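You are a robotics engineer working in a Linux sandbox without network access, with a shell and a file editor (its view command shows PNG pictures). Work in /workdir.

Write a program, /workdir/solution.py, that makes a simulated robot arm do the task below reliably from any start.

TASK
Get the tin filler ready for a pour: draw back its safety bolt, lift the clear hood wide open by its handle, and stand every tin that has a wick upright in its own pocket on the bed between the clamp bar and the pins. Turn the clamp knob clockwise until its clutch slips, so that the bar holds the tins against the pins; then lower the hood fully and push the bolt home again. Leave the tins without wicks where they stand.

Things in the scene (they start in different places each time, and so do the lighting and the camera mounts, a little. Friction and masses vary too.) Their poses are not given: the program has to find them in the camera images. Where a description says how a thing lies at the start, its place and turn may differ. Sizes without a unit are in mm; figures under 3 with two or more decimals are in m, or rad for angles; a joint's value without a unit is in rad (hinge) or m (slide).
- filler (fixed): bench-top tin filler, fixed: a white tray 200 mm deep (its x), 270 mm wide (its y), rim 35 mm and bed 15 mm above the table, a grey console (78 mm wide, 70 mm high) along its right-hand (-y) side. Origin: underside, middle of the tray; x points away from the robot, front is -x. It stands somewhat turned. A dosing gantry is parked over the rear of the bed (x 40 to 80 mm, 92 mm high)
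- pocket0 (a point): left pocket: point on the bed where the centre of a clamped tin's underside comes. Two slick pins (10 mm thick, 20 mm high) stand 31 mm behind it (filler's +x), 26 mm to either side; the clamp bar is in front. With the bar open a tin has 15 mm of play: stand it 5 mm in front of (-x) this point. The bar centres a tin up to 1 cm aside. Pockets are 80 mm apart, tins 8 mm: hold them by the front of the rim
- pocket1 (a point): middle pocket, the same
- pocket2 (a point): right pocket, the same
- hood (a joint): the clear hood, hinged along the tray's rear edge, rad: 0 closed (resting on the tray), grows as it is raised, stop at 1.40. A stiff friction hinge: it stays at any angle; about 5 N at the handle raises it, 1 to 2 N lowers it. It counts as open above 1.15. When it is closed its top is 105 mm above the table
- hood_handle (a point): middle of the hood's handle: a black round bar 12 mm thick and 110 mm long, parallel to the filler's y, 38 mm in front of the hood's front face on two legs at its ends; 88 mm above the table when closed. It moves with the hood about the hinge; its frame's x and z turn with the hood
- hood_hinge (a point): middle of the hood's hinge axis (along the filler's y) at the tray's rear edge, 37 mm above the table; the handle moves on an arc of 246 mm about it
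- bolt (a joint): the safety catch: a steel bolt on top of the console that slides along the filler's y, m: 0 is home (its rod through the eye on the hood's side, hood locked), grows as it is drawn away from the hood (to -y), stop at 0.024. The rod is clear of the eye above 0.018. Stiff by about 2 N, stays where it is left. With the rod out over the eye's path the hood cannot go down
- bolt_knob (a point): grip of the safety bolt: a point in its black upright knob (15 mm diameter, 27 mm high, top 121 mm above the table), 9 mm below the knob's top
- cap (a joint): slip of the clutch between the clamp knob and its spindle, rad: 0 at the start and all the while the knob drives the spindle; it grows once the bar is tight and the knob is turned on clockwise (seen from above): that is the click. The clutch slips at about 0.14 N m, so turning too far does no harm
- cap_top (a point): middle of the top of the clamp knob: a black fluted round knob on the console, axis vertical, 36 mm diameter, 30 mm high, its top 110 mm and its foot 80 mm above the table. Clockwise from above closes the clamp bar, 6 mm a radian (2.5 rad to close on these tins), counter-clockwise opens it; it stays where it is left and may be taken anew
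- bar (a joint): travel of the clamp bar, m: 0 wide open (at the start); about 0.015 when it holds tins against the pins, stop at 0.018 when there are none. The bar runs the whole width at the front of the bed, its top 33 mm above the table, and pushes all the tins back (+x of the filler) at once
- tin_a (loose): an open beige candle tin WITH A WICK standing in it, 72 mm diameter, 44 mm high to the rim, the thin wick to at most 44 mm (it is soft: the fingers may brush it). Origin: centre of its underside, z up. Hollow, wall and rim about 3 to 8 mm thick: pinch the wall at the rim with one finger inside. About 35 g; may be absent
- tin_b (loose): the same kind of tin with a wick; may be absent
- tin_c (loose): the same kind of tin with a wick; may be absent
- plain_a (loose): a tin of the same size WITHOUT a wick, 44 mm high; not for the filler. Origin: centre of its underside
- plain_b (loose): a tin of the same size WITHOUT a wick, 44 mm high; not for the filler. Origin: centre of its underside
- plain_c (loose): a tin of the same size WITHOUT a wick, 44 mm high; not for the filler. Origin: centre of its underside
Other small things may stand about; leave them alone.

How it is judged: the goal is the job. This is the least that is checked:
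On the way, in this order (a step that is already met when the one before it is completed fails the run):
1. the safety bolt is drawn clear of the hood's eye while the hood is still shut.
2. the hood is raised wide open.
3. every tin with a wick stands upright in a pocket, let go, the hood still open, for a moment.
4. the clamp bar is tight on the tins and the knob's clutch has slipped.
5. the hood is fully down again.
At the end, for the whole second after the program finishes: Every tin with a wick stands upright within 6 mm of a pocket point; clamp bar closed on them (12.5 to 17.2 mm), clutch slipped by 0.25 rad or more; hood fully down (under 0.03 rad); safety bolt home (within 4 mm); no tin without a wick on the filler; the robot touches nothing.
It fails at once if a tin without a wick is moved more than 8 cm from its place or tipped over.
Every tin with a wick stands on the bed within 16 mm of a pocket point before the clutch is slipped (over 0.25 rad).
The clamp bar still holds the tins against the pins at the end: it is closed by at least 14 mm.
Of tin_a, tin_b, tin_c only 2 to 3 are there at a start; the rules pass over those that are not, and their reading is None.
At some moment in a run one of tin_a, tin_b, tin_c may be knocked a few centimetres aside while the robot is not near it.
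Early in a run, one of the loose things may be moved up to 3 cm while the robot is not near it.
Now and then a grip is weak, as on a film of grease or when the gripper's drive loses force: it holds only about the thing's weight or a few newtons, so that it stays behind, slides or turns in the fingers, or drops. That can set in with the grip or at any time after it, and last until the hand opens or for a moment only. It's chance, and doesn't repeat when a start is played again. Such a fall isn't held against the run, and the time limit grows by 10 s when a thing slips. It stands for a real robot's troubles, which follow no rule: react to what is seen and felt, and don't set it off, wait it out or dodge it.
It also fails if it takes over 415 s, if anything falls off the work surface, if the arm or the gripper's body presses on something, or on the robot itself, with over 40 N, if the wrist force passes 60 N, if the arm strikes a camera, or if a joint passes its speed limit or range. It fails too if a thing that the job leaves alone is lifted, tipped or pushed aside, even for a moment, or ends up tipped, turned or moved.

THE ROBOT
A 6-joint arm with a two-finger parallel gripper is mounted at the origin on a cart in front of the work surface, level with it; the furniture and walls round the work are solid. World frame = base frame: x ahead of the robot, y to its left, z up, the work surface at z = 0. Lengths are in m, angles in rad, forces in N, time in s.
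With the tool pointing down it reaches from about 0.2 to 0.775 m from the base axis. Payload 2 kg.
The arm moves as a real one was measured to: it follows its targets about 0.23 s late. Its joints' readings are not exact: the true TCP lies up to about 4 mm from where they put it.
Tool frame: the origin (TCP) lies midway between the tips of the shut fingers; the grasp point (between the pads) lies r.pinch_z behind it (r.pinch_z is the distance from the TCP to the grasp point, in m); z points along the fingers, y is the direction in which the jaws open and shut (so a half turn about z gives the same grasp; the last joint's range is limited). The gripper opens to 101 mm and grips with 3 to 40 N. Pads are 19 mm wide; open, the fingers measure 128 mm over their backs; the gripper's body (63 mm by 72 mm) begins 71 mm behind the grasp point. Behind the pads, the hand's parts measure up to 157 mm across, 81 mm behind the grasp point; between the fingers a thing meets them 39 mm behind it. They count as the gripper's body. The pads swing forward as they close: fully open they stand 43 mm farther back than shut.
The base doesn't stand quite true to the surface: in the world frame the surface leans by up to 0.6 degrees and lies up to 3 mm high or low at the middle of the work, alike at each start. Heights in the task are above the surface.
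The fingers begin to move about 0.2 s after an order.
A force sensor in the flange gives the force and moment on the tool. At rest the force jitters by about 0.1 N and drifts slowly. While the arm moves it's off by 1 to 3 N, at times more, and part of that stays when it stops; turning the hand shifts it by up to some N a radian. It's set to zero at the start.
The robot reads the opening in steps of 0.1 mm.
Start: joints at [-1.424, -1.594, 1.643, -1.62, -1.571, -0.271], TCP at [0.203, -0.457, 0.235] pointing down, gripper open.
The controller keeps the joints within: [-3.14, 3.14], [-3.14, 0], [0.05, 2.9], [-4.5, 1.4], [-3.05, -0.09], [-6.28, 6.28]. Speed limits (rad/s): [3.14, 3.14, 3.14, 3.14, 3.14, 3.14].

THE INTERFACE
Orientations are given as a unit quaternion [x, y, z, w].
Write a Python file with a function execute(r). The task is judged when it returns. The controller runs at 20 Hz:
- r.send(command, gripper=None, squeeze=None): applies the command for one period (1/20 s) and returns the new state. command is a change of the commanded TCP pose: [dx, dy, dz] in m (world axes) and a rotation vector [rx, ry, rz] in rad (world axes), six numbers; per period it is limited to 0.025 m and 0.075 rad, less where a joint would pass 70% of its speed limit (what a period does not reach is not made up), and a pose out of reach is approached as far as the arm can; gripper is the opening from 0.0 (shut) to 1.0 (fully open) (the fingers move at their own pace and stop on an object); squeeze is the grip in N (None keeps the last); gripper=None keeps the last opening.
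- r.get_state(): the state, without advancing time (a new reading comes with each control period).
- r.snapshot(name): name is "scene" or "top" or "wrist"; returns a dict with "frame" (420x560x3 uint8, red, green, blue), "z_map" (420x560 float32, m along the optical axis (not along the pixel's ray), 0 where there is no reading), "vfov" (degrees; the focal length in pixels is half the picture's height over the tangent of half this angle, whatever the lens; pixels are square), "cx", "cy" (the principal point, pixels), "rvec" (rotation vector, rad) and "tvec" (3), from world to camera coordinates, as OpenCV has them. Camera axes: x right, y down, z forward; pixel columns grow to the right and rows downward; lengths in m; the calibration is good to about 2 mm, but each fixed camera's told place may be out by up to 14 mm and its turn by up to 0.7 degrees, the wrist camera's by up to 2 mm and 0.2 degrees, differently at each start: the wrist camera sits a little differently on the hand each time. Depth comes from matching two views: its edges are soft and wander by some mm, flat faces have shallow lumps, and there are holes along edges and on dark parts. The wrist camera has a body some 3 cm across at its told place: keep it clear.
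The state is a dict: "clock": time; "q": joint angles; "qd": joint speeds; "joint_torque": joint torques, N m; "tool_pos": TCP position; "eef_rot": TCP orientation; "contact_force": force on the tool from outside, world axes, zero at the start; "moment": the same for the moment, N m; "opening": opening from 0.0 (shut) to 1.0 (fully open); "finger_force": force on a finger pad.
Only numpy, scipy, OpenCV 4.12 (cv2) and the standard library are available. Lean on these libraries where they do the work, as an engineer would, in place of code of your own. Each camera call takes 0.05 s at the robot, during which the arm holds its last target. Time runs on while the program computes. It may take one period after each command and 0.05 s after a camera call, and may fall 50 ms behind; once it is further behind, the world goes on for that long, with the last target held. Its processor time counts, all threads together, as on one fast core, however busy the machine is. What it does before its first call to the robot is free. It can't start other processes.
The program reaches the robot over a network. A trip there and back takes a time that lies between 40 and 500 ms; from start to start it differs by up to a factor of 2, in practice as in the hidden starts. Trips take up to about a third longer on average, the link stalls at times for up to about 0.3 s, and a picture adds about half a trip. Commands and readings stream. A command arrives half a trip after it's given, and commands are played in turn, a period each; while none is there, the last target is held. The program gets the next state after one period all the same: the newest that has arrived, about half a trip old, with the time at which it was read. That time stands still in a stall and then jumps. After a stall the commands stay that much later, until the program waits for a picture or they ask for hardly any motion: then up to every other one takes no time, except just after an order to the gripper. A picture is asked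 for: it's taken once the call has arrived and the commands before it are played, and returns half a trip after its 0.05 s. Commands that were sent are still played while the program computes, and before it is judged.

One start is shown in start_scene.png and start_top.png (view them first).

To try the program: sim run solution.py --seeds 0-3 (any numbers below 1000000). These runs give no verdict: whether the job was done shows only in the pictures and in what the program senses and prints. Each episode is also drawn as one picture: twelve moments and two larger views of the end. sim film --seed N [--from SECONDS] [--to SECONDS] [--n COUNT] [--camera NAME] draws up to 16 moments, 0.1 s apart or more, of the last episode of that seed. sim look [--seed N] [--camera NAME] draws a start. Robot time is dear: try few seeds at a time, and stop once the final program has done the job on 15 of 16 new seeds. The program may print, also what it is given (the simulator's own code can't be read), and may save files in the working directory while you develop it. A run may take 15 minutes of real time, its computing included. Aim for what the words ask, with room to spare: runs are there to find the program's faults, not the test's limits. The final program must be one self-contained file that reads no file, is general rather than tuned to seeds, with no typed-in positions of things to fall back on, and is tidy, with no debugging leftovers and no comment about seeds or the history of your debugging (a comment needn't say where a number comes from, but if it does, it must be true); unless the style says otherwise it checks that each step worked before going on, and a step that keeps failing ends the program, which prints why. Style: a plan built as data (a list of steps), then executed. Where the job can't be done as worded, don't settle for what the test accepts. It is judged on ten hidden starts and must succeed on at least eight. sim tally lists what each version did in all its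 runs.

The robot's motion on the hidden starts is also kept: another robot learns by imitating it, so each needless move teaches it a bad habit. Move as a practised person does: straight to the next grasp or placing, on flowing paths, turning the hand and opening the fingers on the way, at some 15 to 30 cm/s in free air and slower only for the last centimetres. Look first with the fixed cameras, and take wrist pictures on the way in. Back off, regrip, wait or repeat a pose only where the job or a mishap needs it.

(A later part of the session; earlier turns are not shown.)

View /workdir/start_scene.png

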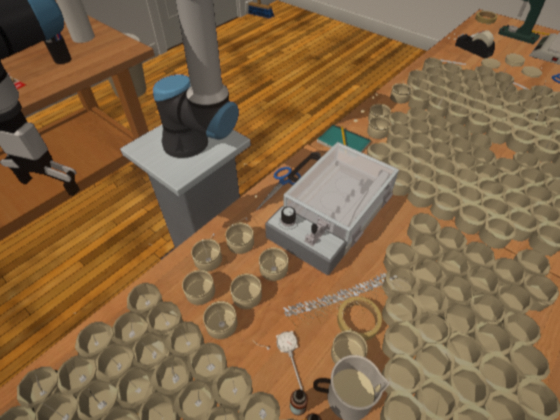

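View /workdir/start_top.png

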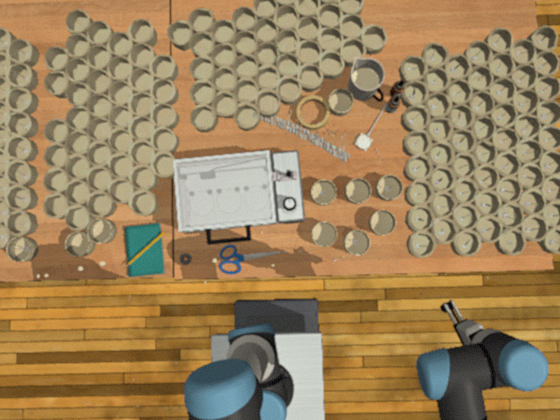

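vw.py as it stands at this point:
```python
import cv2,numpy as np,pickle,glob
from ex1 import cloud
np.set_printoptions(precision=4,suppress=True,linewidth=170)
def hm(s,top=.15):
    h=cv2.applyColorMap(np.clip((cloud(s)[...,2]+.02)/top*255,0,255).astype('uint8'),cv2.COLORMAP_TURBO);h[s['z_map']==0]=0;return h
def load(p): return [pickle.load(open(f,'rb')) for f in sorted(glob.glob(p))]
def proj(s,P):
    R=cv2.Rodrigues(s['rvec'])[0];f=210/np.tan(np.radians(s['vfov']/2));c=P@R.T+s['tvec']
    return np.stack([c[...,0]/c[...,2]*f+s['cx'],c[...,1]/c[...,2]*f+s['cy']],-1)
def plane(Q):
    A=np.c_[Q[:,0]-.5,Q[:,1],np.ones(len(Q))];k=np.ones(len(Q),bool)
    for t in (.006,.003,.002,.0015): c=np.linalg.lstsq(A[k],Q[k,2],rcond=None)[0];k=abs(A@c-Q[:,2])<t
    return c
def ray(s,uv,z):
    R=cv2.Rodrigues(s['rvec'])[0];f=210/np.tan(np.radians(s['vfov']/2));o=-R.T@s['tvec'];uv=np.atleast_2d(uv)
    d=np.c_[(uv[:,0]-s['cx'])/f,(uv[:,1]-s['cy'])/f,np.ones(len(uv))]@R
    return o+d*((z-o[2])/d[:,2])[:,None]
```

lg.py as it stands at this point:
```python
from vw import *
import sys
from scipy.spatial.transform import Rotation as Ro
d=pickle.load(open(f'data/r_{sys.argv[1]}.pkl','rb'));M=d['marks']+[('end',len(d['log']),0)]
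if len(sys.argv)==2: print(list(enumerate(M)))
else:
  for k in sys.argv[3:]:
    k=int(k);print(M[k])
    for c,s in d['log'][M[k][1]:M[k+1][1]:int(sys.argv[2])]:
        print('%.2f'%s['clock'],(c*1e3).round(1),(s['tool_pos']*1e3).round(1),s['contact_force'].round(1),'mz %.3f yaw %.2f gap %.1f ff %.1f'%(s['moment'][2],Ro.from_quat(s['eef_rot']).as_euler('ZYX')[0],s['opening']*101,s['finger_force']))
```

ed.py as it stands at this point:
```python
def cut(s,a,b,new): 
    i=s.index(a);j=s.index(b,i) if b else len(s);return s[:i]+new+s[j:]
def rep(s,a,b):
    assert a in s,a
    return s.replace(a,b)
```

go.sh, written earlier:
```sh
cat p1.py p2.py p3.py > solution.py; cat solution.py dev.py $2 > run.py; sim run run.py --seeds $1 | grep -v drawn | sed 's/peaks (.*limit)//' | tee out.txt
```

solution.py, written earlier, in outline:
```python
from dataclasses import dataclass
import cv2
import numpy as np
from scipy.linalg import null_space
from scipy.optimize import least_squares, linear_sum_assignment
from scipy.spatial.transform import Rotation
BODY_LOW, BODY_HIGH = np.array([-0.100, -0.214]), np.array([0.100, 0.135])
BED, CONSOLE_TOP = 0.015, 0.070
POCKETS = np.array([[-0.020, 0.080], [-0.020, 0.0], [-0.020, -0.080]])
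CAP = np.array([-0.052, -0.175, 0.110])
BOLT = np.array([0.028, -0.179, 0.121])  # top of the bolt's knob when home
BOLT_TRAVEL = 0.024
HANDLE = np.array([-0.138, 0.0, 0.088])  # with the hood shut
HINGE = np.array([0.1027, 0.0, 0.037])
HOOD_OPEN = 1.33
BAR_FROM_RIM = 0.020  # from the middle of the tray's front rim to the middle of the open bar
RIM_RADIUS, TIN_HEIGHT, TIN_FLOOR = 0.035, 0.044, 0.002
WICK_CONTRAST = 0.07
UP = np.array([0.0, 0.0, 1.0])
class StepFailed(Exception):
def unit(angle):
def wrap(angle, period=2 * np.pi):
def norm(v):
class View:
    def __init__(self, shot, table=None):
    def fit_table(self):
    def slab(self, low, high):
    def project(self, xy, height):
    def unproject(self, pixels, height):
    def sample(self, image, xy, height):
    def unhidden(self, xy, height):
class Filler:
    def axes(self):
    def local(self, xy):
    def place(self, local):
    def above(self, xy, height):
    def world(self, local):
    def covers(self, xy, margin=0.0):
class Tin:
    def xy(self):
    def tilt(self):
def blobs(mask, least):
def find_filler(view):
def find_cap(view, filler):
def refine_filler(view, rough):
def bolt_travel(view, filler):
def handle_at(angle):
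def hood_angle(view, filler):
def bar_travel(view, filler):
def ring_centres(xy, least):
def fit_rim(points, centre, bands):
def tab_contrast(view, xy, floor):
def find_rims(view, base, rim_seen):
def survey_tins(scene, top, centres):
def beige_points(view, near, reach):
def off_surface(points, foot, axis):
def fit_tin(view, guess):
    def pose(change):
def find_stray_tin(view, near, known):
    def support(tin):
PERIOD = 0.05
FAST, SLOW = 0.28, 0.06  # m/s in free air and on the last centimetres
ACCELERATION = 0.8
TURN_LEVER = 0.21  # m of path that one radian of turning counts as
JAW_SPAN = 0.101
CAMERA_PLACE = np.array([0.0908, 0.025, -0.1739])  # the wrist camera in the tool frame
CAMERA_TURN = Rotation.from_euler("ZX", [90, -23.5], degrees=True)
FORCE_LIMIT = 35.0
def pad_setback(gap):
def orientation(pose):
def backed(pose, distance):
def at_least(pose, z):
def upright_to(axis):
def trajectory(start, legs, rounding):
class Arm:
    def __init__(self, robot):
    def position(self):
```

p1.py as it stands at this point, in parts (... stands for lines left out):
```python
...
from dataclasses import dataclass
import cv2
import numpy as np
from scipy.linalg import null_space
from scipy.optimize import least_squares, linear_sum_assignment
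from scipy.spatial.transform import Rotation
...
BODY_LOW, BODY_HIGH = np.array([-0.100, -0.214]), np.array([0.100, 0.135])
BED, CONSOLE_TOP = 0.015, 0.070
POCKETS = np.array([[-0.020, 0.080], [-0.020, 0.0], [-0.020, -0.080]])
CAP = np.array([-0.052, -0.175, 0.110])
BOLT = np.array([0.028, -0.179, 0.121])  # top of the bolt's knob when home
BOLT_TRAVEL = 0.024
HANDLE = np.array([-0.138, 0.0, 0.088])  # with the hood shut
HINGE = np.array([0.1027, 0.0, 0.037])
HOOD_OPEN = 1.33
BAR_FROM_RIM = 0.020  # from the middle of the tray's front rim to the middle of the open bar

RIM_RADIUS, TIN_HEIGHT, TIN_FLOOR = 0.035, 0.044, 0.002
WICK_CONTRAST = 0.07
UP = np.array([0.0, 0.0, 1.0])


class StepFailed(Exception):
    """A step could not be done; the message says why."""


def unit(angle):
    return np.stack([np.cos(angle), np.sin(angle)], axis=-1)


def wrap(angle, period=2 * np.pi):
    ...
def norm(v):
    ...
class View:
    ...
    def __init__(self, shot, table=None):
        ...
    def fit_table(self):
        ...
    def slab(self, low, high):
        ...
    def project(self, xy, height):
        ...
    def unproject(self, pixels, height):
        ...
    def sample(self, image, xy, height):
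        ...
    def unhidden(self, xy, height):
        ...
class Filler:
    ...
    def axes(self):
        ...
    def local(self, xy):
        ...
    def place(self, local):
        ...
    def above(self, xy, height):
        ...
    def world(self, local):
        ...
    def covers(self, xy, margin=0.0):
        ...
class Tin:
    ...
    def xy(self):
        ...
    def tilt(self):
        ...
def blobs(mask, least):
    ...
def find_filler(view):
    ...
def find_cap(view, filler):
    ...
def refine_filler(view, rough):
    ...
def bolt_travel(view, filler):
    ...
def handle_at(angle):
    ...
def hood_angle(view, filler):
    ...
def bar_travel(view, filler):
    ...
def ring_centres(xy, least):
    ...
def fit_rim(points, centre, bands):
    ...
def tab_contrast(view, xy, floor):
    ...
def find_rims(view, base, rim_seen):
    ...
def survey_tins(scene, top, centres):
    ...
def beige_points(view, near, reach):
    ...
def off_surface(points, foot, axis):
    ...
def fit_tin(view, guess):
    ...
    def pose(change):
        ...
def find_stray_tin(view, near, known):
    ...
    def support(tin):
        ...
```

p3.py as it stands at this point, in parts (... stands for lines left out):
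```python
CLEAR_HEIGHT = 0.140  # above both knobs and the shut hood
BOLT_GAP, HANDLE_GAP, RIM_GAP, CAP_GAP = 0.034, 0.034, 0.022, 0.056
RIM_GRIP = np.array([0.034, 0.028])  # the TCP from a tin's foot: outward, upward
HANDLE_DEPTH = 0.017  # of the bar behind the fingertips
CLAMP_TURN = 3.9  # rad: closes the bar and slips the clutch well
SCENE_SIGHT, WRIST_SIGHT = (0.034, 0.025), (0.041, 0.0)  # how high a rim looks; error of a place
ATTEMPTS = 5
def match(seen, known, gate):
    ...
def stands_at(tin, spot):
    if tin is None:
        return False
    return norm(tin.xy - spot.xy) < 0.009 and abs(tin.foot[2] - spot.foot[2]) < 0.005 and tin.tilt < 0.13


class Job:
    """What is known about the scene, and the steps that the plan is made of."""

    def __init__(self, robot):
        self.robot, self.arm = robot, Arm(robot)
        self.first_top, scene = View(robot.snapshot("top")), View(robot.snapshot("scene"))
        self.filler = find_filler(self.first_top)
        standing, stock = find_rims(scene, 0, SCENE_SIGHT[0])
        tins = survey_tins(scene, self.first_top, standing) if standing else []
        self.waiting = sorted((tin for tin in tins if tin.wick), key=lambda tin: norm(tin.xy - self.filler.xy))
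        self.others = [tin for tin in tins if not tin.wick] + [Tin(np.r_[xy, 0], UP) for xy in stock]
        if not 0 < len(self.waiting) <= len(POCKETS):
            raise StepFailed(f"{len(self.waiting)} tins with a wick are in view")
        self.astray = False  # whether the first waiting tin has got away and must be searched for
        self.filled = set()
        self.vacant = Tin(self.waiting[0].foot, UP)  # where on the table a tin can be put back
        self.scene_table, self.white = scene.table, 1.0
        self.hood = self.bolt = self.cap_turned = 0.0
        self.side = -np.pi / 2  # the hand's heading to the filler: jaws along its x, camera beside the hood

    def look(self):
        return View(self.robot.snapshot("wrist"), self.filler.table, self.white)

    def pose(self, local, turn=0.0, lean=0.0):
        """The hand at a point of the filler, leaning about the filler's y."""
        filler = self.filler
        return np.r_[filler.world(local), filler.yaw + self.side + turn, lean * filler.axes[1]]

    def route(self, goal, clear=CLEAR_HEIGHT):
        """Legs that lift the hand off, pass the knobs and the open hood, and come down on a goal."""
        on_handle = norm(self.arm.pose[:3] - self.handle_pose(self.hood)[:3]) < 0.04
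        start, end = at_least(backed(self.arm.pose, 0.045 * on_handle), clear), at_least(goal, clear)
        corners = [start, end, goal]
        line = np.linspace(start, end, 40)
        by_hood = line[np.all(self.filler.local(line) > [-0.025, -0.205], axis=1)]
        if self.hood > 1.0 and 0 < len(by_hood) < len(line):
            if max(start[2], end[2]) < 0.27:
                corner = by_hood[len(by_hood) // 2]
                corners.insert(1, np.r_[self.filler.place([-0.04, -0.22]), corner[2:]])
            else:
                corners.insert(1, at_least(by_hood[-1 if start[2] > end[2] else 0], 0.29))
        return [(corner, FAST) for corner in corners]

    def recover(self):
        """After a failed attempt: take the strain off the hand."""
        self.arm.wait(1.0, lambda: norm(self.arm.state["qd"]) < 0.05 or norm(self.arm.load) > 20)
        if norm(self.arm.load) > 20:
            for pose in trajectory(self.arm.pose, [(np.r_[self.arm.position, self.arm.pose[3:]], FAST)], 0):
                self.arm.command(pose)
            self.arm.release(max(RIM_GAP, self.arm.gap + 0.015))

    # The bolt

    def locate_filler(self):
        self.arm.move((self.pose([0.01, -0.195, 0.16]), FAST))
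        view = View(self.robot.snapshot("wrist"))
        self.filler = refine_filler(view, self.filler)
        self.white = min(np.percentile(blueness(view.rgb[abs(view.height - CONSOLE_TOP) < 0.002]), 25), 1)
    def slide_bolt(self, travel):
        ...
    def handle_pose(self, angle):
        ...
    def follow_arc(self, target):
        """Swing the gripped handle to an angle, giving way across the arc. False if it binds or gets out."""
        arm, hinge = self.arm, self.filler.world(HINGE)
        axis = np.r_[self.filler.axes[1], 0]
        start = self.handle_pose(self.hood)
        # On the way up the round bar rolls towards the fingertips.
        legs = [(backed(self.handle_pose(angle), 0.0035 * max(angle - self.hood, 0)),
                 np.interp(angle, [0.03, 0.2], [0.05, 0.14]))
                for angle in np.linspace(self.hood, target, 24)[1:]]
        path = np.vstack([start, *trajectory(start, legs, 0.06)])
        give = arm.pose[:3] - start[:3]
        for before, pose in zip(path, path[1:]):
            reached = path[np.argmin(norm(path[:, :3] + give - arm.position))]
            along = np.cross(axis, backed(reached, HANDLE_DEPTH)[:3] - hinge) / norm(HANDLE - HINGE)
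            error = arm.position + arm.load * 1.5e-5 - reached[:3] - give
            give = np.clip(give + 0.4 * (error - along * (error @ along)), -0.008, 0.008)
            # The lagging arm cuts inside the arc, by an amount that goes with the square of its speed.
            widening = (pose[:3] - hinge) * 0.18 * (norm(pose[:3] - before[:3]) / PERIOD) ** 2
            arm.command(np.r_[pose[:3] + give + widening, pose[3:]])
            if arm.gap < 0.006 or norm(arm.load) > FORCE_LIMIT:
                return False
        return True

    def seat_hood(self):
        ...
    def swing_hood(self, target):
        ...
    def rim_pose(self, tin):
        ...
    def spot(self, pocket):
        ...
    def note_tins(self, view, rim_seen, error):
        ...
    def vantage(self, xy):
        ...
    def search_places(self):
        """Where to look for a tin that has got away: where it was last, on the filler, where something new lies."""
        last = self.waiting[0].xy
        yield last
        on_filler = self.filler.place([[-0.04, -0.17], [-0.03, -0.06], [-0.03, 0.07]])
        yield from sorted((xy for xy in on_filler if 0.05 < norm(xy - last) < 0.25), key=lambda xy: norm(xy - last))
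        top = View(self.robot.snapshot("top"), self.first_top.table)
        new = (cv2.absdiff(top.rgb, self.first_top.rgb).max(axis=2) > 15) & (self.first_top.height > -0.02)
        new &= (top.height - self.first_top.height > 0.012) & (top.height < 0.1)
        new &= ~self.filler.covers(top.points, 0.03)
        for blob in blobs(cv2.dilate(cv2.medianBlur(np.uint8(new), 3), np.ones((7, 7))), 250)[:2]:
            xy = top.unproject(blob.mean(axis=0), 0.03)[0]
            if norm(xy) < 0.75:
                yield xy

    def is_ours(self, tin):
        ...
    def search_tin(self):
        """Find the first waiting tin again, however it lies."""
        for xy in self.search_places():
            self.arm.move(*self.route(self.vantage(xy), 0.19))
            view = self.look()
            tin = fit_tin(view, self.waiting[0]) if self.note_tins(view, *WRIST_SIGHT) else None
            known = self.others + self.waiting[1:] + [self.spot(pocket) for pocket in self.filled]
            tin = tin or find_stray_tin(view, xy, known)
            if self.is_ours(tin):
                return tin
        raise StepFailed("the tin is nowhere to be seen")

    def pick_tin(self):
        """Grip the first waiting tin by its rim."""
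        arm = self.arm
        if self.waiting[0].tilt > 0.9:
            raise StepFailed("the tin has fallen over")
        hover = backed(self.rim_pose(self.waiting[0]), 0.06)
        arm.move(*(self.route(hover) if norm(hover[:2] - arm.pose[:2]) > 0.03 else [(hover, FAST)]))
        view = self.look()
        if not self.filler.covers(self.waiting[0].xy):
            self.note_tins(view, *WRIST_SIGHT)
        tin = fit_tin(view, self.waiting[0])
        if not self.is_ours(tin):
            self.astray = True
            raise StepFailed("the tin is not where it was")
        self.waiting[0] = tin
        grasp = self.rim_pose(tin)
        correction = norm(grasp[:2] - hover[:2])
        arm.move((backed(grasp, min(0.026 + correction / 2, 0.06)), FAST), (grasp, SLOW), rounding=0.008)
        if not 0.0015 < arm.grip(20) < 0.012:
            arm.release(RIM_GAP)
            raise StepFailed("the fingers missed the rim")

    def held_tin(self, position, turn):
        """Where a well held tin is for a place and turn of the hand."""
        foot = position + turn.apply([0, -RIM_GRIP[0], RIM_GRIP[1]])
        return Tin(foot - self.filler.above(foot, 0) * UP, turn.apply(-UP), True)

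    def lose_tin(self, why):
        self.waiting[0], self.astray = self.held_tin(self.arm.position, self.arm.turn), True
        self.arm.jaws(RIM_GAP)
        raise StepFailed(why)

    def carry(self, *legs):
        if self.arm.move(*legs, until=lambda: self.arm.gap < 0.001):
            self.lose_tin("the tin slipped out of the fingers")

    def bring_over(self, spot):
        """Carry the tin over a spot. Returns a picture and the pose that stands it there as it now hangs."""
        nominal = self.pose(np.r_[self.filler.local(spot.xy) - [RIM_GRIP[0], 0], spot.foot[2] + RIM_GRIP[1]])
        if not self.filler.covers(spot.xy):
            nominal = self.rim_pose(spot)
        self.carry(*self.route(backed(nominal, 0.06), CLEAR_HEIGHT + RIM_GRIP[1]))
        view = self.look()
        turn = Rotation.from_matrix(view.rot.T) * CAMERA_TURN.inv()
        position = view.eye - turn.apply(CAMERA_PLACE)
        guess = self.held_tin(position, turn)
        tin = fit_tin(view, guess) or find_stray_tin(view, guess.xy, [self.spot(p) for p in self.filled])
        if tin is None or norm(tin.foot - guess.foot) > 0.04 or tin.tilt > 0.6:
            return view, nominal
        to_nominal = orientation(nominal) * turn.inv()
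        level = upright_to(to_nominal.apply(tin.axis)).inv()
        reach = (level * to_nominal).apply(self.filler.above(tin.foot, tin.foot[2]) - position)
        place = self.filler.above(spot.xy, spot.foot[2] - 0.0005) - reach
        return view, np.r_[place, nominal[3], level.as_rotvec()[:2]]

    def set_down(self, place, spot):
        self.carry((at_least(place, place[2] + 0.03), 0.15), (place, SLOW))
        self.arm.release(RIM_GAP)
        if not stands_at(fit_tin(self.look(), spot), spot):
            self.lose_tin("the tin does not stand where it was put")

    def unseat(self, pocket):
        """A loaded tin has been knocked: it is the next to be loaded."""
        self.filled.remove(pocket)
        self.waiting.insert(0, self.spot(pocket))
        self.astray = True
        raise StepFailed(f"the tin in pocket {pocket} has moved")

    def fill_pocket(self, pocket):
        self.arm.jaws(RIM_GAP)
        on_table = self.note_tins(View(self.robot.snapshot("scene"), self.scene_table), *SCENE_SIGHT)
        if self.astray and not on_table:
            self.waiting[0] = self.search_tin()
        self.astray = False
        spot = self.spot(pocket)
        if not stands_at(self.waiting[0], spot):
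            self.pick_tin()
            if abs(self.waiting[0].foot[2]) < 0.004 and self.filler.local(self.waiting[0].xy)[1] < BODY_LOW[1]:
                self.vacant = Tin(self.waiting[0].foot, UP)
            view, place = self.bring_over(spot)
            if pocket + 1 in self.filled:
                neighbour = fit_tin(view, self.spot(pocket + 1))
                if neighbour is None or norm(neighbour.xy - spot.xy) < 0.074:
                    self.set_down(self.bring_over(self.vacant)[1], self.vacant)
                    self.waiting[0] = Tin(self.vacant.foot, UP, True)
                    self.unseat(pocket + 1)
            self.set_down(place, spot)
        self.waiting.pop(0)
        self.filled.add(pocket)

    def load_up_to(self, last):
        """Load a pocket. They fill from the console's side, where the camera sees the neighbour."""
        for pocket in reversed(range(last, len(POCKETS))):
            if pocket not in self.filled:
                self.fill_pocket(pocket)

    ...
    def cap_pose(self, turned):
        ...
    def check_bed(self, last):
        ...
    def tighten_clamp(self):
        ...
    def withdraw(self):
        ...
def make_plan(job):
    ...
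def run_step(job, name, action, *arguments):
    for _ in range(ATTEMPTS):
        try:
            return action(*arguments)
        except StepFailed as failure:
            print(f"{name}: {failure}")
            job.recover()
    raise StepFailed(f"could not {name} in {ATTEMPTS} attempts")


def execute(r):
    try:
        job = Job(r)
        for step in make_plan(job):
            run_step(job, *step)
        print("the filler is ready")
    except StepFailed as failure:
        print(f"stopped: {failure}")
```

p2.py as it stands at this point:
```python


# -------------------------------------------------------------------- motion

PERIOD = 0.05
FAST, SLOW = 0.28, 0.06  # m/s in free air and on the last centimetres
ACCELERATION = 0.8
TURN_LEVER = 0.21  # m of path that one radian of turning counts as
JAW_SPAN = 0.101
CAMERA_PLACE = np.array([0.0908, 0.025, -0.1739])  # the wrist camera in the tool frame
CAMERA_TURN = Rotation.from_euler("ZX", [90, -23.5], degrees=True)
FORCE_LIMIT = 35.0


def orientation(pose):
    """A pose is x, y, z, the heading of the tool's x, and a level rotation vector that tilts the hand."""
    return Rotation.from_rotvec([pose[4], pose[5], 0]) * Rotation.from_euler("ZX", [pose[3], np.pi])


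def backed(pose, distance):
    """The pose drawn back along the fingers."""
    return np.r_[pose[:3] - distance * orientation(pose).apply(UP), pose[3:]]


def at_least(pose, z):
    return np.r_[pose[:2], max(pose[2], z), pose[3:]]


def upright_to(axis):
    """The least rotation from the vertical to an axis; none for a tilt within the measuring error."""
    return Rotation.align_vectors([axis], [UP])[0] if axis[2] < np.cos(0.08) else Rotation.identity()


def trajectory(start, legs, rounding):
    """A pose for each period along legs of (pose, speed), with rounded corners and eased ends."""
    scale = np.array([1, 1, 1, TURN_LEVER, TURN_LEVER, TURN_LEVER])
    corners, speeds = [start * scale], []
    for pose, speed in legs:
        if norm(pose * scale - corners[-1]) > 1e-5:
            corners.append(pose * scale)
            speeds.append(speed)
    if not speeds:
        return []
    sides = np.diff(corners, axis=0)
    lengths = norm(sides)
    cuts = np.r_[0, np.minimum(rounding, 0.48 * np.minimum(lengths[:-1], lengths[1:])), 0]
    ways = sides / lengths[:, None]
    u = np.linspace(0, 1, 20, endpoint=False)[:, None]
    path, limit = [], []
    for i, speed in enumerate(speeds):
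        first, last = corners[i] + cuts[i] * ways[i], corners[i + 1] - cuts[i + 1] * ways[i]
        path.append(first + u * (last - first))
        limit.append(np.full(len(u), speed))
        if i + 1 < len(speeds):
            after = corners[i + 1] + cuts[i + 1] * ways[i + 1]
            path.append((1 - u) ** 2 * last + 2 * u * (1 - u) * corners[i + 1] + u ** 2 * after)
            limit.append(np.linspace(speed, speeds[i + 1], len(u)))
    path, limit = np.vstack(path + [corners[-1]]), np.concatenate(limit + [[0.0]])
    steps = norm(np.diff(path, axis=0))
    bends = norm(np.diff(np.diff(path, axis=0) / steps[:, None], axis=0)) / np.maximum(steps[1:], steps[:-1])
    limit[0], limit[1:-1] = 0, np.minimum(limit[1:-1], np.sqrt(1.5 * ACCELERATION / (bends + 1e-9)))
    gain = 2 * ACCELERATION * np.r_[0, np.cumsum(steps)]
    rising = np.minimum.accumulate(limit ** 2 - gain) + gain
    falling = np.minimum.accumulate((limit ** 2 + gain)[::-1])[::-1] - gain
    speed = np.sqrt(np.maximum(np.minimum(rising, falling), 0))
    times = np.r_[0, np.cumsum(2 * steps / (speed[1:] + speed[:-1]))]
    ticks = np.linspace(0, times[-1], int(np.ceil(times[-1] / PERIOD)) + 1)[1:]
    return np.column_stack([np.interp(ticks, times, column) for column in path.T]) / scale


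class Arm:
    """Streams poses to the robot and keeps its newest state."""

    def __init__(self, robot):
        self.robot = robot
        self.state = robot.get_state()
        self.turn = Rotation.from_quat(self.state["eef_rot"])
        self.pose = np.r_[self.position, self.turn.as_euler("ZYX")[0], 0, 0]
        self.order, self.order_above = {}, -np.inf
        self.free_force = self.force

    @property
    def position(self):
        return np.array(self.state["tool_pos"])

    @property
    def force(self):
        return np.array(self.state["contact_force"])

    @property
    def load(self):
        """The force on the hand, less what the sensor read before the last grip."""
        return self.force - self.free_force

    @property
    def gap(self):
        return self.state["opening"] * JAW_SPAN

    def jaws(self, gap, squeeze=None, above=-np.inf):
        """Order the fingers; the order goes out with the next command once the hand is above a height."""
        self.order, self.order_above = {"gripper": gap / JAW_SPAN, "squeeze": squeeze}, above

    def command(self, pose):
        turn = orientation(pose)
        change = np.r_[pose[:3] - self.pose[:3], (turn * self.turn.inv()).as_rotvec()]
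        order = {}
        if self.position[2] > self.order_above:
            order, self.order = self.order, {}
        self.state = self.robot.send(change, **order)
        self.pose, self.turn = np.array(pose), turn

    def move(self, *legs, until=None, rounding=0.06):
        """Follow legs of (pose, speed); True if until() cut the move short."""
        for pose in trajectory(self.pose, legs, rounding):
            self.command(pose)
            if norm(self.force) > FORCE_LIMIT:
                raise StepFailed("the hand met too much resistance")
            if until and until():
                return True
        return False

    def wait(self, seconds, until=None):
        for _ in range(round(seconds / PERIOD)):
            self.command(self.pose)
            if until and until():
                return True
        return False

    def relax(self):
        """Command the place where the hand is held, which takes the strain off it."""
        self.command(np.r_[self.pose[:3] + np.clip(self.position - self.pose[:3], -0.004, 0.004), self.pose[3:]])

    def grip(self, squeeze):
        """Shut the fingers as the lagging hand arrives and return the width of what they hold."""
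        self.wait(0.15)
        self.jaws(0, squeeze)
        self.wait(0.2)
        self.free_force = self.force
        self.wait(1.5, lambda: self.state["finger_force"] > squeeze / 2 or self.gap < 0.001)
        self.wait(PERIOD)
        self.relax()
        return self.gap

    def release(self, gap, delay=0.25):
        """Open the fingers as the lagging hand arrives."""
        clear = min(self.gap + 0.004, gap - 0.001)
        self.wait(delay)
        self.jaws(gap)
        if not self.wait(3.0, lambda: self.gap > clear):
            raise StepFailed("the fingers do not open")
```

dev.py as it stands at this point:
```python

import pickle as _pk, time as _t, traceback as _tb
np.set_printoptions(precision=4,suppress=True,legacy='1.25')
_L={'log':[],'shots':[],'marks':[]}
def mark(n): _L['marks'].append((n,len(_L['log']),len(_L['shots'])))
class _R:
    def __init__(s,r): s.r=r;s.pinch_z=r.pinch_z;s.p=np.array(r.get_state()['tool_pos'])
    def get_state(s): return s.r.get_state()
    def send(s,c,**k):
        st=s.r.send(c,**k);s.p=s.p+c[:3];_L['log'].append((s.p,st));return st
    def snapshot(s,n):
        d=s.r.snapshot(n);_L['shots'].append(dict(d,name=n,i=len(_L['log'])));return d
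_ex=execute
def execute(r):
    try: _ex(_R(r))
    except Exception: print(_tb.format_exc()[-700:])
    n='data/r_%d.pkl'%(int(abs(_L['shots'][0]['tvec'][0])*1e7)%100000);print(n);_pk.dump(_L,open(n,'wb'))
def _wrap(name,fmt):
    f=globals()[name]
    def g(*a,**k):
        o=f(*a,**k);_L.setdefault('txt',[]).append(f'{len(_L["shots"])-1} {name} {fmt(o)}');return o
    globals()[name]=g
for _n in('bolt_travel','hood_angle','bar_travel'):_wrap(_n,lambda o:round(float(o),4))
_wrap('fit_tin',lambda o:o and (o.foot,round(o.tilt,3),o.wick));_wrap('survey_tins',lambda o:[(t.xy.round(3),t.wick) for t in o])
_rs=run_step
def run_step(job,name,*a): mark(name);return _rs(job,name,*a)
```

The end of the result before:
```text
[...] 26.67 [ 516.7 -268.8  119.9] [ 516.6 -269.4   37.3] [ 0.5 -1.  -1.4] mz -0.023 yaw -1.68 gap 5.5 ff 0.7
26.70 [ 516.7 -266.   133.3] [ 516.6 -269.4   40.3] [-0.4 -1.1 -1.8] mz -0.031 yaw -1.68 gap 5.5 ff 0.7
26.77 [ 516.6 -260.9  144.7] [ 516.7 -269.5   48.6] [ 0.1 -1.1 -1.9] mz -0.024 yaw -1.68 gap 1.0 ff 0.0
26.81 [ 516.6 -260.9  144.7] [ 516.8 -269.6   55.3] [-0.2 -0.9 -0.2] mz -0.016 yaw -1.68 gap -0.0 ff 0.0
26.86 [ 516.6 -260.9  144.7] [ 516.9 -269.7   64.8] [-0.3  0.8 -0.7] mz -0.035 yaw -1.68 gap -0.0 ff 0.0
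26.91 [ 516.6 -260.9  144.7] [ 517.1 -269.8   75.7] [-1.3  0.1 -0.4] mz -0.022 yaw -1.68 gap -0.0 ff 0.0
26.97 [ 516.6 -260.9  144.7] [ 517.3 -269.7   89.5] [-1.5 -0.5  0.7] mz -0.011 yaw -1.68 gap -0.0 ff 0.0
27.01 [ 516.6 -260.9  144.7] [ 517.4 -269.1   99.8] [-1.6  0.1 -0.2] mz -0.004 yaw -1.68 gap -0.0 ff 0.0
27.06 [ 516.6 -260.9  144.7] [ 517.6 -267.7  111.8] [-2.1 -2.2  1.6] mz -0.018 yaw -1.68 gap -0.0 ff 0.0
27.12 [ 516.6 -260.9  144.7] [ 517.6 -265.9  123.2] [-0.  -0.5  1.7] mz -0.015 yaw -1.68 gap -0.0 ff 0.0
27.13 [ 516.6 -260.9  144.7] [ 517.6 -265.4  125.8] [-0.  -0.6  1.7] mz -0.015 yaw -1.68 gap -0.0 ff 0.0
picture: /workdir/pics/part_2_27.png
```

```bash
cd /workdir; cat > wk.py <<'E'
from vw import *
for fn in sorted(glob.glob('data/r_*')):
    d=pickle.load(open(fn,'rb'));ff=np.array([s['finger_force'] for c,s in d['log']]);g=np.array([s['opening']*101 for c,s in d['log']])
    e=np.flatnonzero(np.diff(np.r_[0,ff>0,0])).reshape(-1,2)
    for a,b in e:
        x=ff[a+3:b-2]
        if len(x) and x.min()<.55*ff[a:b].max() and x.min()<6:
            print(fn,[m[0] for m in d['marks'] if m[1]<=a][-1],b-a,ff[a:b:3].round().astype(int).tolist(),g[a+3:b-2].max().round(1))
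E
python3 wk.py; python3 lg.py 51888 2 6 | head -24; python3 lg.py 17473 2 3 | tail -22
```

```text
data/r_33034.pkl load pocket 2 72 [0, 18, 18, 17, 17, 17, 17, 17, 17, 17, 17, 17, 17, 17, 17, 17, 17, 17, 17, 4, 21, 21, 22, 24] 4.3
data/r_33034.pkl load pocket 1 15 [0, 17, 6, 2, 2] 5.2
data/r_33323.pkl load pocket 2 15 [13, 18, 1, 1, 1] 4.5
data/r_70534.pkl load pocket 1 16 [0, 18, 4, 1, 1, 1] 5.5
data/r_73242.pkl load pocket 2 73 [0, 17, 17, 2, 1, 21, 21, 21, 21, 21, 21, 21, 21, 21, 21, 21, 21, 21, 21, 21, 21, 21, 21, 21, 21] 5.4
data/r_73693.pkl load pocket 1 82 [0, 17, 6, 5, 5, 5, 5, 5, 5, 5, 5, 5, 5, 5, 5, 5, 5, 5, 5, 5, 5, 5, 5, 5, 5, 5, 5, 5] 4.4
data/r_87961.pkl load pocket 1 12 [0, 0, 5, 4] 21.7
('tighten the clamp', 591, 14)
35.92 [492.  -79.7 144.4] [492.3 -76.8 145.5] [ 0.1 -0.3 -0.3] mz -0.006 yaw -1.30 gap 56.0 ff 0.0
36.00 [492.  -79.7 137.5] [492.1 -78.3 145.5] [-0.1 -0.3  0.3] mz -0.008 yaw -1.30 gap 56.0 ff 0.0
36.10 [492.  -79.7 124.2] [492.  -79.1 145.6] [0.3 0.4 0.1] mz 0.006 yaw -1.29 gap 56.0 ff 0.0
36.21 [492.  -79.7 110.4] [492.  -79.5 145.4] [0.  0.5 0.5] mz -0.007 yaw -1.29 gap 56.0 ff 0.0
36.29 [492.  -79.7 100.9] [492.1 -79.7 144. ] [-0.7  0.1  1.1] mz 0.001 yaw -1.29 gap 56.0 ff 0.0
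36.39 [492.  -79.7  94.7] [492.1 -79.8 139.1] [ 1.   0.4 -0. ] mz 0.009 yaw -1.29 gap 56.0 ff 0.0
36.51 [492.  -79.7  89. ] [492.2 -79.8 128.9] [-0.5  0.3 -0.3] mz 0.007 yaw -1.29 gap 56.0 ff 0.0
36.56 [492.  -79.7  85.6] [492.2 -79.8 123.5] [0.1 0.6 0.7] mz 0.013 yaw -1.29 gap 56.0 ff 0.0
36.72 [492.  -79.7  85.6] [492.1 -79.8 107.4] [-0.1 -0.6  0.2] mz -0.002 yaw -1.29 gap 56.0 ff 0.0
36.77 [492.  -79.7  85.6] [492.1 -79.8 102.6] [ 0.7 -0.3  0. ] mz 0.004 yaw -1.29 gap 56.0 ff 0.0
36.91 [492.  -79.7  85.6] [492.  -79.8  93.7] [-0.8 -0.1 -0.2] mz 0.009 yaw -1.29 gap 56.0 ff 0.0
37.01 [492.  -79.7  85.6] [492.  -79.7  89.4] [ 0.3 -0.5 -0.1] mz 0.006 yaw -1.29 gap 56.0 ff 0.0
37.11 [492.  -79.7  85.6] [492.  -79.7  87.3] [ 0.3 -0.2  0.5] mz -0.001 yaw -1.29 gap 56.0 ff 0.0
37.17 [492.  -79.7  85.6] [492.  -79.7  86.6] [-0.3 -0.   0.4] mz 0.013 yaw -1.29 gap 56.0 ff 0.0
37.30 [492.  -79.7  85.6] [492.  -79.7  85.9] [-0.4  0.2  0.3] mz 0.006 yaw -1.29 gap 45.7 ff 0.0
37.38 [492.  -79.7  85.6] [491.6 -79.9  85.7] [-18.   -2.4  18. ] mz -0.060 yaw -1.29 gap 36.7 ff 8.9
37.50 [492.  -79.7  85.6] [491.1 -80.2  85.9] [-14.3  -0.8  15.1] mz -0.043 yaw -1.29 gap 35.4 ff 15.6
37.60 [491.1 -80.2  85.9] [491.1 -80.2  85.9] [-14.4  -0.8  15.6] mz -0.045 yaw -1.29 gap 35.4 ff 15.7
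37.69 [491.1 -80.2  85.9] [491.1 -80.2  85.9] [-14.7  -0.8  15.7] mz -0.053 yaw -1.29 gap 35.4 ff 15.7
37.76 [491.1 -80.2  85.9] [491.1 -80.2  85.9] [-14.8  -0.9  15.8] mz -0.042 yaw -1.29 gap 35.4 ff 15.7
37.89 [491.1 -80.2  85.9] [491.  -80.2  85.9] [-12.3  -0.2  13.5] mz -0.019 yaw -1.29 gap 35.4 ff 15.4
37.98 [491.1 -80.2  85.9] [490.9 -80.3  86. ] [-9.3  0.6  9.6] mz 0.004 yaw -1.31 gap 35.4 ff 15.2
38.09 [491.1 -80.2  85.9] [490.8 -80.3  86. ] [-7.5  0.2  7.7] mz 0.037 yaw -1.35 gap 35.4 ff 15.0
20.73 [504.9  -0.6 166.3] [ 433.2 -129.9  164.4] [ 0.3  0.1 -0.5] mz 0.006 yaw -1.52 gap 4.0 ff 16.3
20.83 [511.5  11.2 156.6] [ 441.3 -115.2  166.5] [-0.4 -0.4  0.3] mz -0.002 yaw -1.52 gap 4.0 ff 16.3
20.94 [513.9  15.4 137.5] [453.1 -94.7 167.5] [ 0.7 -1.1 -1.2] mz -0.002 yaw -1.52 gap 4.0 ff 16.3
21.05 [513.9  15.5 118.1] [466.5 -71.3 167.9] [-0.3 -0.  -0.1] mz -0.005 yaw -1.52 gap 4.0 ff 16.3
21.13 [513.9  15.5 106.6] [477.3 -52.3 168.1] [ 0.   1.3 -1.7] mz -0.001 yaw -1.52 gap 4.0 ff 16.3
21.22 [513.9  15.5 102.7] [487.9 -33.5 167.9] [-1.3  1.1 -0.5] mz -0.010 yaw -1.52 gap 4.0 ff 16.3
21.90 [514.2  15.5  98.7] [513.8  15.2 105.5] [ 0.1  0.5 -0.6] mz -0.008 yaw -1.52 gap 4.0 ff 16.3
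22.00 [515.2  15.5  86.9] [513.8  15.4 103.9] [ 0.1  0.3 -0.3] mz 0.003 yaw -1.52 gap 4.0 ff 16.3
22.09 [515.9  15.6  74.3] [513.9  15.4 103.2] [-0.   0.1 -0.3] mz -0.002 yaw -1.52 gap 4.0 ff 16.3
22.20 [516.2  15.6  65.2] [513.9  15.4 102.4] [ 0.1  0.4 -0.3] mz 0.017 yaw -1.52 gap 4.0 ff 16.3
22.30 [516.2  15.6  58.6] [514.3  15.5  99.6] [-0.6 -0.4  0.2] mz 0.012 yaw -1.52 gap 4.0 ff 16.3
22.40 [516.2  15.6  52.6] [514.9  15.5  92.4] [0.1 0.7 0.8] mz 0.021 yaw -1.52 gap 4.0 ff 16.3
22.50 [516.2  15.6  46.6] [515.5  15.5  82.7] [-1.1  0.1 -0.1] mz 0.006 yaw -1.52 gap 4.0 ff 16.3
22.61 [516.2  15.6  42.9] [515.9  15.5  72.5] [ 0.3 -0.8 -0.6] mz -0.004 yaw -1.52 gap 4.0 ff 16.3
22.67 [516.2  15.6  42.9] [516.   15.6  67.7] [ 0.4  0.1 -0.4] mz -0.003 yaw -1.52 gap 4.0 ff 16.3
22.79 [516.2  15.6  42.9] [516.2  15.6  58.7] [ 0.8  0.1 -0.3] mz 0.003 yaw -1.52 gap 4.0 ff 16.3
22.88 [516.2  15.6  42.9] [516.2  15.6  52.8] [-0.1  0.2 -0.7] mz 0.011 yaw -1.52 gap 4.0 ff 16.3
22.98 [516.2  15.6  42.9] [516.2  15.6  47.8] [-0.   1.4 -0.6] mz 0.003 yaw -1.52 gap 4.0 ff 16.3
23.07 [516.2  15.6  42.9] [516.2  15.6  45.3] [-0.7  0.4 -0.8] mz 0.001 yaw -1.52 gap 4.0 ff 16.3
23.20 [516.2  15.6  42.9] [516.2  15.6  43.7] [-0.3  0.4 -0.2] mz 0.006 yaw -1.52 gap 4.0 ff 16.3
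23.29 [516.2  15.6  42.9] [516.2  15.6  43.3] [-0.4  0.1  0.5] mz 0.016 yaw -1.52 gap 4.0 ff 16.4
23.40 [516.2  15.6  42.9] [516.2  15.6  43.1] [ 0.  -0.   0.4] mz -0.002 yaw -1.52 gap 12.1 ff 0.0
```

```bash
cd /workdir; python3 - <<'E'
from ed import *
s=open('p1.py').read()
s=rep(s,'''class StepFailed(Exception):
    """A step could not be done; the message says why."""
''','''class JobFailed(Exception):
    """The job cannot go on; the message says why."""


class StepFailed(JobFailed):
    """An attempt at a step went wrong, and another may do better."""
''')
open('p1.py','w').write(s)
s=open('p2.py').read()
s=rep(s,"    def grip(",'''    def flinch(self):
        """Take back at once the commands that the lagging hand has not yet carried out."""
        way = np.r_[self.position - self.pose[:3], 0, 0, 0]
        for pose in np.linspace(self.pose, self.pose + way, int(norm(way) / 0.018) + 2)[1:]:
            self.command(pose)

    def grip(''')
open('p2.py','w').write(s)
s=open('p3.py').read()
s=cut(s,"    def recover","    # The bolt",'''    def recover(self):
        """After a failed attempt: come to rest, take the strain off the hand and let go."""
        arm = self.arm
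        arm.wait(1.0, lambda: norm(arm.state["qd"]) < 0.1 or norm(arm.load) > 20)
        if norm(arm.load) > 20:
            arm.flinch()
        if arm.state["finger_force"] > 0.5 and arm.gap < CAP_GAP - 0.01:
            arm.release(arm.gap + 0.02, delay=0)

''')
s=cut(s,"        # On the way up the round","        path = np.vstack([start",'''        angles = np.linspace(self.hood, target, 24)
        # On the way up the round bar rolls towards the fingertips.
        poses = np.array([backed(self.handle_pose(a), 0.0035 * max(a - self.hood, 0)) for a in angles])
        legs = zip(poses, np.interp(angles, [0.03, 0.2], [0.05, 0.14]))
''')
s=rep(s,'''                return False
        return True
''','''                self.hood = angles[np.argmin(norm(poses - reached))]
                return False
        self.hood = target
        return True
''')
s=cut(s,"    def lose_tin","    def bring_over",'''    def carry(self, *legs):
        """Move with the tin, keeping note of where it was last held firmly."""
        arm = self.arm

        def slipped():
            if arm.state["finger_force"] > 3:
                self.waiting[0] = self.held_tin(arm.position, arm.turn)
            return arm.gap < 0.001

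        self.astray = True
        if arm.move(*legs, until=slipped):
            arm.jaws(RIM_GAP)
            if arm.pose[2] < arm.position[2] and norm(arm.pose[:2] - arm.position[:2]) < 0.02:
                arm.flinch()
            raise StepFailed("the tin slipped out of the fingers")

''')
s=rep(s,'''            self.lose_tin("the tin does not stand where it was put")
''','''            raise StepFailed("the tin does not stand where it was put")
        self.waiting[0], self.astray = Tin(spot.foot, UP, True), False
''')
s=rep(s,"                    self.waiting[0] = Tin(self.vacant.foot, UP, True)\n","")
s=rep(s,"# whether the first waiting tin has got away and must be searched for","# whether the first waiting tin has left the place where it was seen")
s=rep(s,'StepFailed("the tin has fallen over")','JobFailed("a tin with a wick has fallen over and cannot be taken by its rim")')
s=rep(s,'StepFailed("the tin is nowhere to be seen")','JobFailed("a tin with a wick is nowhere to be seen")')
s=rep(s,'StepFailed(f"{len(self.waiting)} tins','JobFailed(f"{len(self.waiting)} tins')
s=rep(s,'StepFailed(f"could not','JobFailed(f"could not')
s=rep(s,'''    except StepFailed as failure:
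        print(f"stopped''','''    except JobFailed as failure:
        print(f"stopped''')
s=rep(s,"[[-0.04, -0.17], [-0.03, -0.06], [-0.03, 0.07]]","[[-0.04, -0.29], [-0.04, -0.17], [-0.03, -0.06], [-0.03, 0.07]]").replace("on_filler","along_route").replace("where it was last, on the filler, where something new lies","where it was, along its route, where something new lies")
open('p3.py','w').write(s)
s=open('dev.py').read()
s=rep(s,"    n='data/r_","""    _R(r).snapshot('scene');_R(r).snapshot('top')
    a,b=View(_L['shots'][1]),View(_L['shots'][-2]);A=[x for x in find_rims(a,0,.034)[0] if x[1]<0 and tab_contrast(a,x,.004)<.075];B=[x for x in find_rims(b,0,.034)[0] if x[1]<-.05]
    print('left',len(B),'plain moved mm',[round(1e3*norm(np.array(B)-x).min()) for x in A])
    n='data/r_""")
open('dev.py','w').write(s)
E
cat > inj2.py <<'E'
_snd=_R.send;_I={'t':None,'done':set()}
def _send(s,c,**k):
    m=_L['marks'][-1][0];q=k.get('squeeze')
    if q in(7,8,18) and m not in _I['done']: _I['done'].add(m);_I['t']=0;_I['T']={7:np.random.randint(22,45),8:17,18:np.random.randint(30,62)}[q];_I['g']={7:.2,8:.2,18:.42}[q]
    elif k.get('gripper'): _I['t']=None
    if _I['t'] is not None:
        _I['t']+=1
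        if _I['t']==_I['T']: k={'gripper':.5 if 'raise' in m else _I['g']}
        if _I['t']==_I['T']+14 and 'raise' in m: k={'gripper':0}
    st=_snd(s,c,**k)
    if 'lower' in m and _I['t'] is not None and _I['t']==_I['T']+3: st=dict(st,opening=0.0)
    return st
_R.send=_send
_ft=fit_tin
def fit_tin(v,g):
    import sys
    if sys._getframe(1).f_code.co_name=='fill_pocket' and 'nb' not in _I['done']: _I['done'].add('nb');return None
    return _ft(v,g)
E
sh go.sh 30-32 inj2.py
cat > inj3.py <<'E'
_mp=make_plan
make_plan=lambda job:_mp(job)[:1]
E
mkdir -p old; mv data/r_* old/; sh go.sh 100-123 inj3.py >/dev/null; grep -v -e peaks -e printed -e data/ -e ': {' -e ': ran' -e left -e ready out.txt
cat > t6.py <<'E'
from vw import *
from solution import *
for fn in sorted(glob.glob('data/r_*')+glob.glob('old/r_*')):
    S=pickle.load(open(fn,'rb'))['shots'];v=View(S[1]);t,st=find_rims(v,0,.034);p=v.slab(.025,.054)
    h=lambda c:np.percentile(fit_rim(p,c,(.004,))[1][:,2],85)-.034
    T=survey_tins(v,View(S[0]),t);n=[x for x in t if x[1]<0];r=find_filler(View(S[0]));f=refine_filler(View(S[2]),r)
    print(sum(x.wick for x in T),np.sort([tab_contrast(v,x,.004) for x in n]).round(2),'h',np.round([min(map(h,n))*1e3,max(map(h,n))*1e3,min([h(x) for x in st if x[1]<-.3])*1e3],1),(f.xy-r.xy).round(3),round(f.yaw,2),round(f.yaw-r.yaw,3))
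E
python3 t6.py
```

```text
seed 30: ran (101.06 s, 0.2 s of it while the program computed)
  : {'wrist_N': 21.4, 'joint_speed': 0.42}
  printed:
    draw the bolt: the bolt stands at 4 mm
    raise the hood: the hood stands at 0.54 rad
    load pocket 1: the tin in pocket 2 has moved
    load pocket 1: the tin slipped out of the fingers
    tighten the clamp: the knob has turned 1.9 rad and the bar 11 mm
    lower the hood: the hood stands at 0.81 rad
    push the bolt home: the bolt stands at 21 mm
    the filler is ready
    left 3 plain moved mm [26, 1, 0]
    data/r_65614.pkl
seed 31: ran (88.26 s, 0.39 s of it while the program computed)
  : {'wrist_N': 31.79, 'joint_speed': 0.42}
  printed:
    draw the bolt: the bolt stands at 6 mm
    raise the hood: the hood stands at 0.38 rad
    load pocket 1: the tin in pocket 2 has moved
    tighten the clamp: the knob has turned 1.3 rad and the bar 7 mm
    lower the hood: the hood stands at 0.73 rad
    push the bolt home: the bolt stands at 5 mm
    push the bolt home: the bolt stands at 9 mm
    the filler is ready
    left 3 plain moved mm [1, 1, 0]
    data/r_8185.pkl
seed 32: ran (111.02 s, 0.27 s of it while the program computed)
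  : {'wrist_N': 20.05, 'joint_speed': 0.42}
  printed:
    draw the bolt: the bolt stands at 4 mm
    raise the hood: the hood stands at 0.14 rad
    load pocket 1: the tin in pocket 2 has moved
    tighten the clamp: the knob has turned 1.5 rad and the bar 8 mm
    lower the hood: the hood stands at 0.57 rad
    push the bolt home: the bolt stands at 20 mm
    the filler is ready
    left 3 plain moved mm [1, 0, 3]
    data/r_90215.pkl
3 run
== 65614
0 locate t1 F3 | 1 draw t4 F16 | 2 raise t10 F17 | 3 load t24 F4 | 4 load t34 F13 | 5 check t64 F4 | 6 tighten t66 F24 | 7 lower t79 F19 | 8 push t89 F6 | 9 withdraw t98 F3
== 8185
0 locate t1 F3 | 1 draw t3 F16 | 2 raise t9 F13 | 3 load t21 F6 | 4 load t30 F9 | 5 check t51 F3 | 6 tighten t52 F35 | 7 lower t65 F22 | 8 push t76 F21 | 9 withdraw t85 F5
== 90215
0 locate t1 F4 | 1 draw t4 F20 | 2 raise t11 F17 | 3 load t24 F12 | 4 load t35 F5 | 5 load t62 F6 | 6 check t73 F3 | 7 tighten t75 F28 | 8 lower t88 F16 | 9 push t99 F12 | 10 withdraw t108 F4
24 run
2 [0.01 0.01 0.02 0.18 0.21] h [-1.3  0.8 11.4] [ 0.007 -0.014] -0.05 0.011
3 [-0.    0.    0.01  0.2   0.2   0.2 ] h [-0.9  0.2 11.7] [-0.017 -0.026] -0.02 0.02
2 [0.   0.01 0.01 0.2  0.2 ] h [-0.9 -0.2 11.3] [0.004 0.004] -0.03 -0.005
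3 [0.   0.01 0.01 0.19 0.19 0.2 ] h [-0.8  0.3 12. ] [0.01  0.006] -0.01 0.002
2 [0.   0.   0.01 0.2  0.2 ] h [-1.5  0.7 11.7] [0.007 0.015] -0.06 -0.007
3 [0.   0.   0.   0.15 0.22 0.22] h [-1.3  0.8 11.2] [ 0.001 -0.003] -0.0 -0.001
3 [0.   0.   0.   0.19 0.2  0.21] h [-1.5  0.1 10.9] [-0.     0.007] -0.05 -0.013
3 [0.   0.   0.   0.21 0.24 0.25] h [-2.7  0.4 10.3] [ 0.008 -0.019] 0.07 0.003
2 [0.   0.   0.   0.2  0.21] h [-1.6  0.4 11.7] [0.018 0.002] -0.09 -0.012
2 [0.   0.   0.01 0.2  0.21] h [-1.3  0.4 12. ] [ 0.003 -0.015] -0.11 -0.006
2 [0.   0.   0.01 0.19 0.2 ] h [-1.5  0.9 11.4] [-0.012 -0.013] -0.07 -0.005
3 [-0.   -0.    0.    0.19  0.19  0.2 ] h [-0.6  0.8 11.4] [-0.012 -0.012] 0.0 -0.004
3 [-0.   -0.    0.    0.17  0.18  0.2 ] h [-1.4  0.5 11.8] [0.017 0.008] 0.02 0.013
2 [0.01 0.01 0.01 0.14 0.19] h [-1.3 -0.1 11.3] [-0.004  0.011] 0.02 0.013
3 [0.   0.01 0.01 0.19 0.19 0.19] h [-0.4  0.5 11.9] [-0.002 -0.019] -0.13 0.007
2 [0.   0.01 0.01 0.19 0.2 ] h [-0.5  0.7 11.8] [ 0.025 -0.002] -0.02 -0.007
3 [0.   0.   0.01 0.2  0.21 0.21] h [-1.9 -0.8 11.4] [ 0.016 -0.011] -0.1 -0.0
2 [-0.    0.    0.01  0.18  0.19] h [-1.3  0.1 11.7] [ 0.    -0.027] 0.05 0.0
3 [-0.    0.    0.01  0.19  0.2   0.21] h [-1.7  0.6 11.4] [0.005 0.011] 0.01 -0.011
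3 [-0.   -0.    0.    0.15  0.16  0.16] h [-0.7 -0.2 10.9] [ 0.01  -0.004] 0.04 0.006
3 [0.01 0.01 0.01 0.18 0.19 0.21] h [-1.2  0.5 11.8] [-0.004 -0.017] -0.09 -0.01
3 [-0.    0.    0.01  0.2   0.21  0.21] h [-1.   1.4 11.7] [ 0.008 -0.008] -0.09 -0.016
2 [0.   0.01 0.01 0.24 0.25] h [-1.4  0.5 11.3] [0.009 0.018] -0.12 -0.01
2 [0.   0.   0.   0.22 0.22] h [-1.7 -0.5 11.7] [0.003 0.009] 0.03 0.003
3 [0.   0.   0.   0.16 0.19 0.21] h [-1.5  0.4 10.7] [ 0.005 -0.016] 0.05 0.003
3 [0.   0.   0.01 0.18 0.21 0.22] h [-1.9  0.3 12.3] [ 0.    -0.014] -0.09 0.01
3 [0.   0.   0.01 0.2  0.2  0.21] h [-1.4  0.9 12. ] [-0.    -0.002] -0.08 -0.02
2 [-0.   -0.    0.    0.23  0.24] h [-1.  -0.3 11.3] [0.004 0.003] 0.03 0.011
2 [0.   0.   0.   0.19 0.2 ] h [-0.9 -0.2 12.3] [ 0.002 -0.009] -0.1 -0.005
3 [0.01 0.01 0.01 0.19 0.19 0.2 ] h [-0.8  2.5 12.2] [ 0.014 -0.001] -0.05 -0.024
2 [0.   0.01 0.01 0.15 0.2 ] h [-2.   0.7 11.6] [0.007 0.008] -0.02 -0.001
3 [-0.   -0.    0.01  0.17  0.19  0.2 ] h [-1.8  0.3 11.7] [ 0.019 -0.011] 0.02 0.014
2 [0.   0.01 0.01 0.19 0.21] h [-1.4 -0.1 11.4] [0.018 0.004] -0.0 0.005
2 [0.   0.   0.01 0.22 0.22] h [-1.   0.4 11.2] [-0.013 -0.01 ] 0.04 0.031
3 [0.   0.   0.   0.17 0.21 0.21] h [-1.3  0.2 11.6] [-0.01  -0.018] -0.11 -0.005
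3 [0.   0.   0.01 0.17 0.19 0.21] h [-1.5 -0.4 10.9] [-0.007 -0.001] -0.06 -0.014
3 [0.01 0.01 0.01 0.15 0.2  0.2 ] h [-2.   1.2 11.7] [-0.013 -0.012] -0.07 -0.008
2 [0.   0.   0.01 0.2  0.2 ] h [-1.9  0.3 11.2] [ 0.019 -0.002] -0.13 0.003
2 [0.   0.   0.   0.2  0.22] h [-0.5  0.4 11.8] [-0.014 -0.009] -0.03 -0.005
3 [0.   0.   0.02 0.18 0.19 0.2 ] h [-1.6 -0.3 11.4] [ 0.005 -0.003] 0.01 0.004
2 [0.   0.   0.01 0.13 0.13] h [-0.5  0.6 11.7] [ 0.014 -0.023] -0.02 -0.016
3 [-0.    0.    0.01  0.13  0.13  0.14] h [-2.6  0.1 11.4] [ 0.002 -0.028] -0.06 -0.002
```

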